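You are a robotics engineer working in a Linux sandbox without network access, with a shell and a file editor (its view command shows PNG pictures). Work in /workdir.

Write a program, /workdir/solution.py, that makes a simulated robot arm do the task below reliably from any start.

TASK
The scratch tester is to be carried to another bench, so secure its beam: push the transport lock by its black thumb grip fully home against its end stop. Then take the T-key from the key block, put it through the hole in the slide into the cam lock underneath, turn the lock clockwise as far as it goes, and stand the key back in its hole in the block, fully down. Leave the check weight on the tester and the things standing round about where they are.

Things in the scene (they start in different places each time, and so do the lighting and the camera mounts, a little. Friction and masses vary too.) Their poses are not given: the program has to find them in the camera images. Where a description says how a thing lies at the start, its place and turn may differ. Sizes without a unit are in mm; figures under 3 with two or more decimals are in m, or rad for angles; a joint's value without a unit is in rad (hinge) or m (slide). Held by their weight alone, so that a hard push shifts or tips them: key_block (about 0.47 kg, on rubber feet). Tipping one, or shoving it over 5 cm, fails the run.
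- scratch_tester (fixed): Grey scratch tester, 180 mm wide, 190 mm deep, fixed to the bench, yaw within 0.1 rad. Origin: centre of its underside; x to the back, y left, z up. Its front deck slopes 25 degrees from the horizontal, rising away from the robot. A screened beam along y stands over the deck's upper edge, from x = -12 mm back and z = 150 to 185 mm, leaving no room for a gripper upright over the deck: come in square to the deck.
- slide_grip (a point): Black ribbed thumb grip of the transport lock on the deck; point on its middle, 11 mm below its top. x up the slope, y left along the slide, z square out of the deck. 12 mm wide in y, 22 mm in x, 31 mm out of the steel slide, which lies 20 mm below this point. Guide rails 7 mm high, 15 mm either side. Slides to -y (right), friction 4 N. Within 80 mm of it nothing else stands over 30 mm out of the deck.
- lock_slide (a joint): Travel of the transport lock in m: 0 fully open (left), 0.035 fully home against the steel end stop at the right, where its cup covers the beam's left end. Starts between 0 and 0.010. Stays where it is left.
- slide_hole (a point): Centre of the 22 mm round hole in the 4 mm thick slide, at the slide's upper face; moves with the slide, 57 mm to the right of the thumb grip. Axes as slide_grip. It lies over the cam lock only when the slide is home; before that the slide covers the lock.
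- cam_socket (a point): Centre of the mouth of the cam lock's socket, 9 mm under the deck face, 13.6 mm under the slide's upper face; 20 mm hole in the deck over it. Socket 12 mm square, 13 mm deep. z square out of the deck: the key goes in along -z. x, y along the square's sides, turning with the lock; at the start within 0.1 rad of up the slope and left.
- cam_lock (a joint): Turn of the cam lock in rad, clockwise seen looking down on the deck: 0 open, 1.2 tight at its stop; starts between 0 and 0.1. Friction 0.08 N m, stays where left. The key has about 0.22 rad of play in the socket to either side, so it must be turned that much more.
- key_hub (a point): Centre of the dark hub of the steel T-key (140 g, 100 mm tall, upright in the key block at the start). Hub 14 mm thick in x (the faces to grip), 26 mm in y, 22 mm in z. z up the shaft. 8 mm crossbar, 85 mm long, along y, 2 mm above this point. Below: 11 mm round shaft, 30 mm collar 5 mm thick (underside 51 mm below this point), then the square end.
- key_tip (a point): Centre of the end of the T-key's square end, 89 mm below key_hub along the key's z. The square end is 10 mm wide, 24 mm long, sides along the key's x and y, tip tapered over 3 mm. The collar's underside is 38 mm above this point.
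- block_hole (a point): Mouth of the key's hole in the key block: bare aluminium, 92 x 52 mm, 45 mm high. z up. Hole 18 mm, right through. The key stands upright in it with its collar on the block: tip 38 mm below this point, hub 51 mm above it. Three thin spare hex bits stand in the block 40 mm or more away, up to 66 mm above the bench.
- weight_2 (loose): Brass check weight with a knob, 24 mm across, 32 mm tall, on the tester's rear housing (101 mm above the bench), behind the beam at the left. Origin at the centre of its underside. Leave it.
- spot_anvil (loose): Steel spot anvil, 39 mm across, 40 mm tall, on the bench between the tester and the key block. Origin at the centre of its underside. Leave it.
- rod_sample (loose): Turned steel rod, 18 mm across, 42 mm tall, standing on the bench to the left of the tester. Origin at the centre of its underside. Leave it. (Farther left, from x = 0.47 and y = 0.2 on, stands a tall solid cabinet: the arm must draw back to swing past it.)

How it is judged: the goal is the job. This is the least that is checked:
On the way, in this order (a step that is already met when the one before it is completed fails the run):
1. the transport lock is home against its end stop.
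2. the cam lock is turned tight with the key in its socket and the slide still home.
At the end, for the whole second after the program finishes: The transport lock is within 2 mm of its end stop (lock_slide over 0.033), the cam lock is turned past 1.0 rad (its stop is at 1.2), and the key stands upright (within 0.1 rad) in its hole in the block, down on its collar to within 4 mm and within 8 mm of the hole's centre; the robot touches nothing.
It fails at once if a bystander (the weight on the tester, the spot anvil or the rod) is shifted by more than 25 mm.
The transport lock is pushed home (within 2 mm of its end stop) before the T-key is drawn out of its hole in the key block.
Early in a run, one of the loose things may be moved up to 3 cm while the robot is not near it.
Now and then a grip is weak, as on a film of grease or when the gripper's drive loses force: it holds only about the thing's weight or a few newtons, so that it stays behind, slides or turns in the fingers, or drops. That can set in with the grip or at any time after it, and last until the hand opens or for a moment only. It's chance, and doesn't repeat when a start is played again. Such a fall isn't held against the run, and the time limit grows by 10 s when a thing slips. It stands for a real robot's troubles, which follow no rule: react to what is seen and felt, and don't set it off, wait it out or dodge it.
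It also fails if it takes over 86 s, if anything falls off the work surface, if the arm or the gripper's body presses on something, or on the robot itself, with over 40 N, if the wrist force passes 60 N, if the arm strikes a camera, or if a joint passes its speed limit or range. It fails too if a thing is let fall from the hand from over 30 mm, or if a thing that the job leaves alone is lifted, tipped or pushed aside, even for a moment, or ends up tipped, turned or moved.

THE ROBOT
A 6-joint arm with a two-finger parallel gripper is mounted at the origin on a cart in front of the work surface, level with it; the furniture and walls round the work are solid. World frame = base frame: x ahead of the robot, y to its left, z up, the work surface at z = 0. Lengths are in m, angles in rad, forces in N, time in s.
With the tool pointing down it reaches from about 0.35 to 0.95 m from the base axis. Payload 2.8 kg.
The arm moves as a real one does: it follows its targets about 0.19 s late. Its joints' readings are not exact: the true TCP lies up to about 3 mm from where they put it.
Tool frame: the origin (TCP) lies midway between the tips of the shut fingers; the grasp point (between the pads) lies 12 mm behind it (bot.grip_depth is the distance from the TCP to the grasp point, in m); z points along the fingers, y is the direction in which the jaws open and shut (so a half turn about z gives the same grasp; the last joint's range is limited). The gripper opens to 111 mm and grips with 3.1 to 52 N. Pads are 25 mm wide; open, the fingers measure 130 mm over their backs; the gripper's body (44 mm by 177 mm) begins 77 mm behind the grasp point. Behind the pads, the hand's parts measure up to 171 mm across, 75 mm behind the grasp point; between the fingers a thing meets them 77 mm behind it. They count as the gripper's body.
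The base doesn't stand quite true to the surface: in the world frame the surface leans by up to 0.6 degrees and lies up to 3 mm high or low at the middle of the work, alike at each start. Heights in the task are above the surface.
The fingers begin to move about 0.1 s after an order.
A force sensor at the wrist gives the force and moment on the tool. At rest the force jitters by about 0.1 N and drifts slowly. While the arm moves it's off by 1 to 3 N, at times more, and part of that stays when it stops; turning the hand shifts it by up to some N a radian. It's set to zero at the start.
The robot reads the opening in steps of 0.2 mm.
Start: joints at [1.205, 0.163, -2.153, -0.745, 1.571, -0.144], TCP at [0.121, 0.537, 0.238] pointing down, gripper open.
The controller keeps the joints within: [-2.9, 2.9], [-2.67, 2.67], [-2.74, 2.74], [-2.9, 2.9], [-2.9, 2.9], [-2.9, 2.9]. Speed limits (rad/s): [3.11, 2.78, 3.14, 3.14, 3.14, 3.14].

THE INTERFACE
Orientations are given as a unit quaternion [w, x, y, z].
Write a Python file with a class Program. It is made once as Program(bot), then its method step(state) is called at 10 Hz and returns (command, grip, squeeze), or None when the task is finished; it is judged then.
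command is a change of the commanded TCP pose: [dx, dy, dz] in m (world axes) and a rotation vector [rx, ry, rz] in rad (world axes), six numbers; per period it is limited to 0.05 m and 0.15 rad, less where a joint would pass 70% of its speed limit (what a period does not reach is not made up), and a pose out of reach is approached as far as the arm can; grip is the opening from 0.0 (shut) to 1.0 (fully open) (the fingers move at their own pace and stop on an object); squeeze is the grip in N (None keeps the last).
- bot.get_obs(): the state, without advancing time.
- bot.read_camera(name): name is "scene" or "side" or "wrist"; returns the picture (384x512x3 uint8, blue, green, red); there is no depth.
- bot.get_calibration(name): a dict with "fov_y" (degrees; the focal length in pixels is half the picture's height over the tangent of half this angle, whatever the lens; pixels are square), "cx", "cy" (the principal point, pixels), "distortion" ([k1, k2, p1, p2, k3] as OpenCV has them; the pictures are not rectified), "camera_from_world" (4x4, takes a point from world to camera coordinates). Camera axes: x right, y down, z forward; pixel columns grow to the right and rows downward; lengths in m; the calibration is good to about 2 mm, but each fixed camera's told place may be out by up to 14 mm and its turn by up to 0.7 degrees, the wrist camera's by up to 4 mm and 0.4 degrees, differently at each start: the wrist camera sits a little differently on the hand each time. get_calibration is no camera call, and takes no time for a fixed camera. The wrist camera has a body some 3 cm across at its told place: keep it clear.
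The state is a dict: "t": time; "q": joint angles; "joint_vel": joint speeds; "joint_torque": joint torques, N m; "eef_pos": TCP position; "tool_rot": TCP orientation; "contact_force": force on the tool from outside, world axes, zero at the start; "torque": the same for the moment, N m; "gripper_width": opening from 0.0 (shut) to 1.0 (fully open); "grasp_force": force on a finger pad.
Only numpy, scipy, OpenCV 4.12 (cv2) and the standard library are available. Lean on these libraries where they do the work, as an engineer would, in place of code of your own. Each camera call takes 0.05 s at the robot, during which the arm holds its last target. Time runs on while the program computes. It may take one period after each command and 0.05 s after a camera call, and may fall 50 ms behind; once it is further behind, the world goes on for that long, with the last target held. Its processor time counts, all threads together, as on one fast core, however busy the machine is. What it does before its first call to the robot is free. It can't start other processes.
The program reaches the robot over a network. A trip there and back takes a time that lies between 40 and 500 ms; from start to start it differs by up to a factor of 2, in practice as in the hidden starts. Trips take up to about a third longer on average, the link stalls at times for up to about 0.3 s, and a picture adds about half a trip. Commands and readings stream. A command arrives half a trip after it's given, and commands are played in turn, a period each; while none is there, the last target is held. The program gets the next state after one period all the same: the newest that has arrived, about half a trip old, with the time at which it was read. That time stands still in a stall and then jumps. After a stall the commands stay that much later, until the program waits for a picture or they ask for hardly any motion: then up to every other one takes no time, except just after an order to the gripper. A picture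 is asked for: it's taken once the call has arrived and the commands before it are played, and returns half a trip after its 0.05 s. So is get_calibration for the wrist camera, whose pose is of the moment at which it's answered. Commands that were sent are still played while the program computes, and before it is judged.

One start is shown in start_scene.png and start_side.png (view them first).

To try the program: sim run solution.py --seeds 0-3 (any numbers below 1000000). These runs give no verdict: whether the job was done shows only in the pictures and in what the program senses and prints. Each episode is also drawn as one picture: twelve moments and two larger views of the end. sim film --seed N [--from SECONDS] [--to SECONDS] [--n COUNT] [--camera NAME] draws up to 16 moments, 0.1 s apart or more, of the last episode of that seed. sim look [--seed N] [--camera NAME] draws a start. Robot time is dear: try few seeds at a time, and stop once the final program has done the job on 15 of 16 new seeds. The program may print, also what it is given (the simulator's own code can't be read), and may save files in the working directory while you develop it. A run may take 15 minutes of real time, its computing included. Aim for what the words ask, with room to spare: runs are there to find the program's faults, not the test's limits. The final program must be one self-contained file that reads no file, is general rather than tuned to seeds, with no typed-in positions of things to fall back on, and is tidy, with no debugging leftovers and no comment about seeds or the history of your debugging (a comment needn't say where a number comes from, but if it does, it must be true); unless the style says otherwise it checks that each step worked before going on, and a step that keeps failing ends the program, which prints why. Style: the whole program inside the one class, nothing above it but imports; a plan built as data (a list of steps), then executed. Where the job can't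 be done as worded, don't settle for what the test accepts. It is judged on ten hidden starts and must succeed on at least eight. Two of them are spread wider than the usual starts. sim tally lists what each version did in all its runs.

View /workdir/start_scene.png

View /workdir/start_side.png

```bash
cd /workdir; ls -la; sim --help; sim run --help; sim look --help; sim film --help; nproc; python3 -c "import scipy,numpy,cv2;print(scipy.__version__,numpy.__version__,cv2.__version__)"
```

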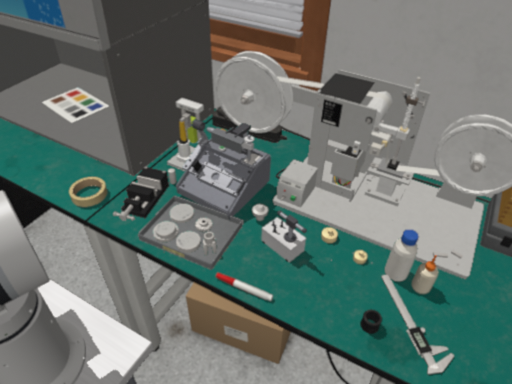

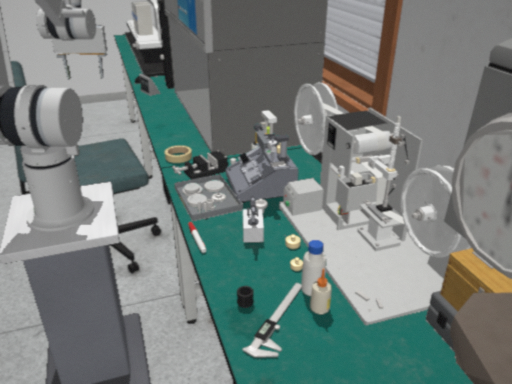

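```text
total 544
drwxr-xr-x  3 agent agent   4096 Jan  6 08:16 .
drwxr-xr-x 23 root  root    4096 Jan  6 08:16 ..
drwxr-xr-x  2 agent agent   4096 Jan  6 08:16 pics
-rw-r--r--  1 agent agent 255577 Jan  1  1970 start_scene.png
-rw-r--r--  1 agent agent 285978 Jan  1  1970 start_side.png
usage: sim [-h] {run,look,film,tally} ...

positional arguments:
  {run,look,film,tally}

options:
  -h, --help            show this help message and exit
usage: sim run [-h] [--seeds SEEDS] [--film] program

positional arguments:
  program

options:
  -h, --help     show this help message and exit
  --seeds SEEDS
  --film
usage: sim look [-h] [--seed SEED] [--camera CAMERA]

options:
  -h, --help       show this help message and exit
  --seed SEED
  --camera CAMERA
usage: sim film [-h] [--seed SEED] [--from START] [--to STOP] [--n N]
                [--camera CAMERA]

options:
  -h, --help       show this help message and exit
  --seed SEED
  --from START
  --to STOP
  --n N
  --camera CAMERA
4
1.16.1 2.3.5 4.12.0
```

```bash
cd /workdir; sim look --seed 0; sim look --seed 1 --camera wrist; sim look --seed 2 --camera scene; ls pics; sim tally
```

```text
picture: /workdir/pics/look_1.png
picture: /workdir/pics/look_2.png
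picture: /workdir/pics/look_3.png
look_1.png
look_2.png
look_3.png
no runs yet
```

View /workdir/pics/look_1.png

View /workdir/pics/look_2.png

View /workdir/pics/look_3.png

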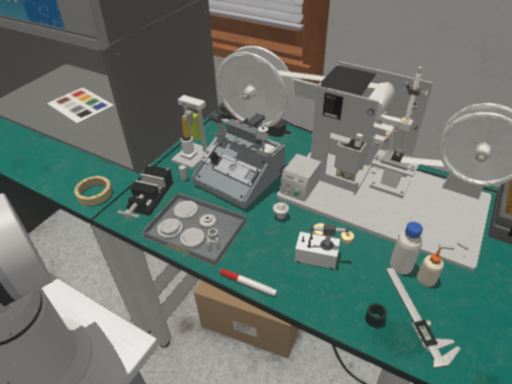

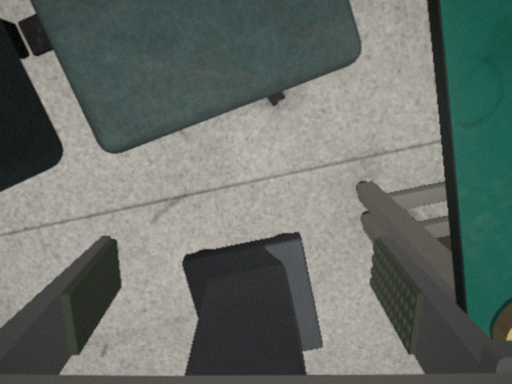

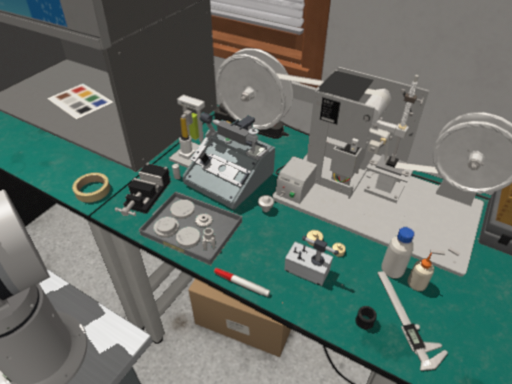

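```bash
cd /workdir; mkdir -p d; cat > ex0.py <<'E'
import numpy as np, cv2, pickle
np.set_printoptions(precision=4,suppress=True,linewidth=150)
class Program:
    def __init__(s,bot):
        s.bot=bot
        print(bot.get_obs(), bot.grip_depth, [a for a in dir(bot) if a[0]!='_'])
        D={}
        for n in ['scene','side','wrist']:
            c=bot.get_calibration(n); print(n,c); print(np.linalg.inv(c['camera_from_world']))
            D[n]=(bot.read_camera(n),c); print(bot.get_obs()['t'])
        pickle.dump(D,open('d/ex0.pkl','wb'))
    def step(s,st):
        return None
E
sim run ex0.py --seeds 0
```

```text
seed 0: ran (1.77 s)
  peaks (forces smoothed over 0.04 s; joint_speed as a share of its limit): {'wrist_N': 0.02, 'joint_speed': 0.0}
  printed:
    {'t': 0.0, 'q': array([ 1.2046,  0.1631, -2.1538, -0.7445,  1.5708, -0.1445]), 'joint_vel': array([ 0.002 , -0.0011, -0.003 , -0.0007, -0.0026,  0.0003]), 'joint_torque': array([  0.0944, -22.8333,  22.377 ,  -4.3671,   0.0072,   0.0016]), 'eef_pos': array([0.1209, 0.5361, 0.2379]), 'tool_rot': array([ 0.0004,  0.781 ,  0.6245, -0.0007]), 'contact_force': array([0., 0., 0.]), 'torque': array([-0.0001, -0.0012,  0.0007]), 'grasp_force': 0.0, 'gripper_width': 0.9998377793799567} 0.0115 ['PlanningError', 'get_calibration', 'get_obs', 'grip_depth', 'read_camera']
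    scene {'fov_y': 50.22291869614135, 'cx': 255.73522976951924, 'cy': 193.39798405367193, 'distortion': array([-0.065,  0.   ,  0.   ,  0.   ,  0.   ]), 'camera_from_world': array([[ 0.4934, -0.8694, -0.0276, -0.4085],
           [-0.5992, -0.3167, -0.7353,  0.3299],
           [ 0.6305,  0.3793, -0.6772,  0.7801],
           [ 0.    ,  0.    ,  0.    ,  1.    ]])}
    [[ 0.4934 -0.5992  0.6305 -0.0926]
     [-0.8694 -0.3167  0.3793 -0.5465]
     [-0.0276 -0.7353 -0.6772  0.7596]
     [ 0.      0.      0.      1.    ]]
    0.1167
    side {'fov_y': 45.02918460647158, 'cx': 251.15869960886735, 'cy': 189.479551816925, 'distortion': array([0.004, 0.   , 0.   , 0.   , 0.   ]), 'camera_from_world': array([[ 0.9403, -0.3396, -0.023 , -0.5592],
           [-0.1783, -0.4341, -0.8831,  0.1024],
           [ 0.2899,  0.8344, -0.4687,  1.3302],
           [ 0.    ,  0.    ,  0.    ,  1.    ]])}
    [[ 0.9403 -0.1783  0.2899  0.1584]
     [-0.3396 -0.4341  0.8344 -1.2554]
     [-0.023  -0.8831 -0.4687  0.701 ]
     [ 0.      0.      0.      1.    ]]
    0.25
    wrist {'fov_y': 51.142428568832486, 'cx': 253.56229282213715, 'cy': 190.37921645460568, 'distortion': array([-0.0238,  0.    ,  0.    ,  0.    ,  0.    ]), 'camera_from_world': array([[ 0.9751, -0.2216, -0.0014, -0.0008],
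           [-0.2128, -0.9378,  0.2745,  0.4939],
           [-0.0621, -0.2673, -0.9616,  0.557 ],
           [ 0.    ,  0.    ,  0.    ,  1.    ]])}
    [[ 0.9751 -0.2128 -0.0621  0.1405]
     [-0.2216 -0.9378 -0.2673  0.6119]
     [-0.0014  0.2745 -0.9616  0.4001]
     [ 0.      0.      0.      1.    ]]
    0.45
1 run
```

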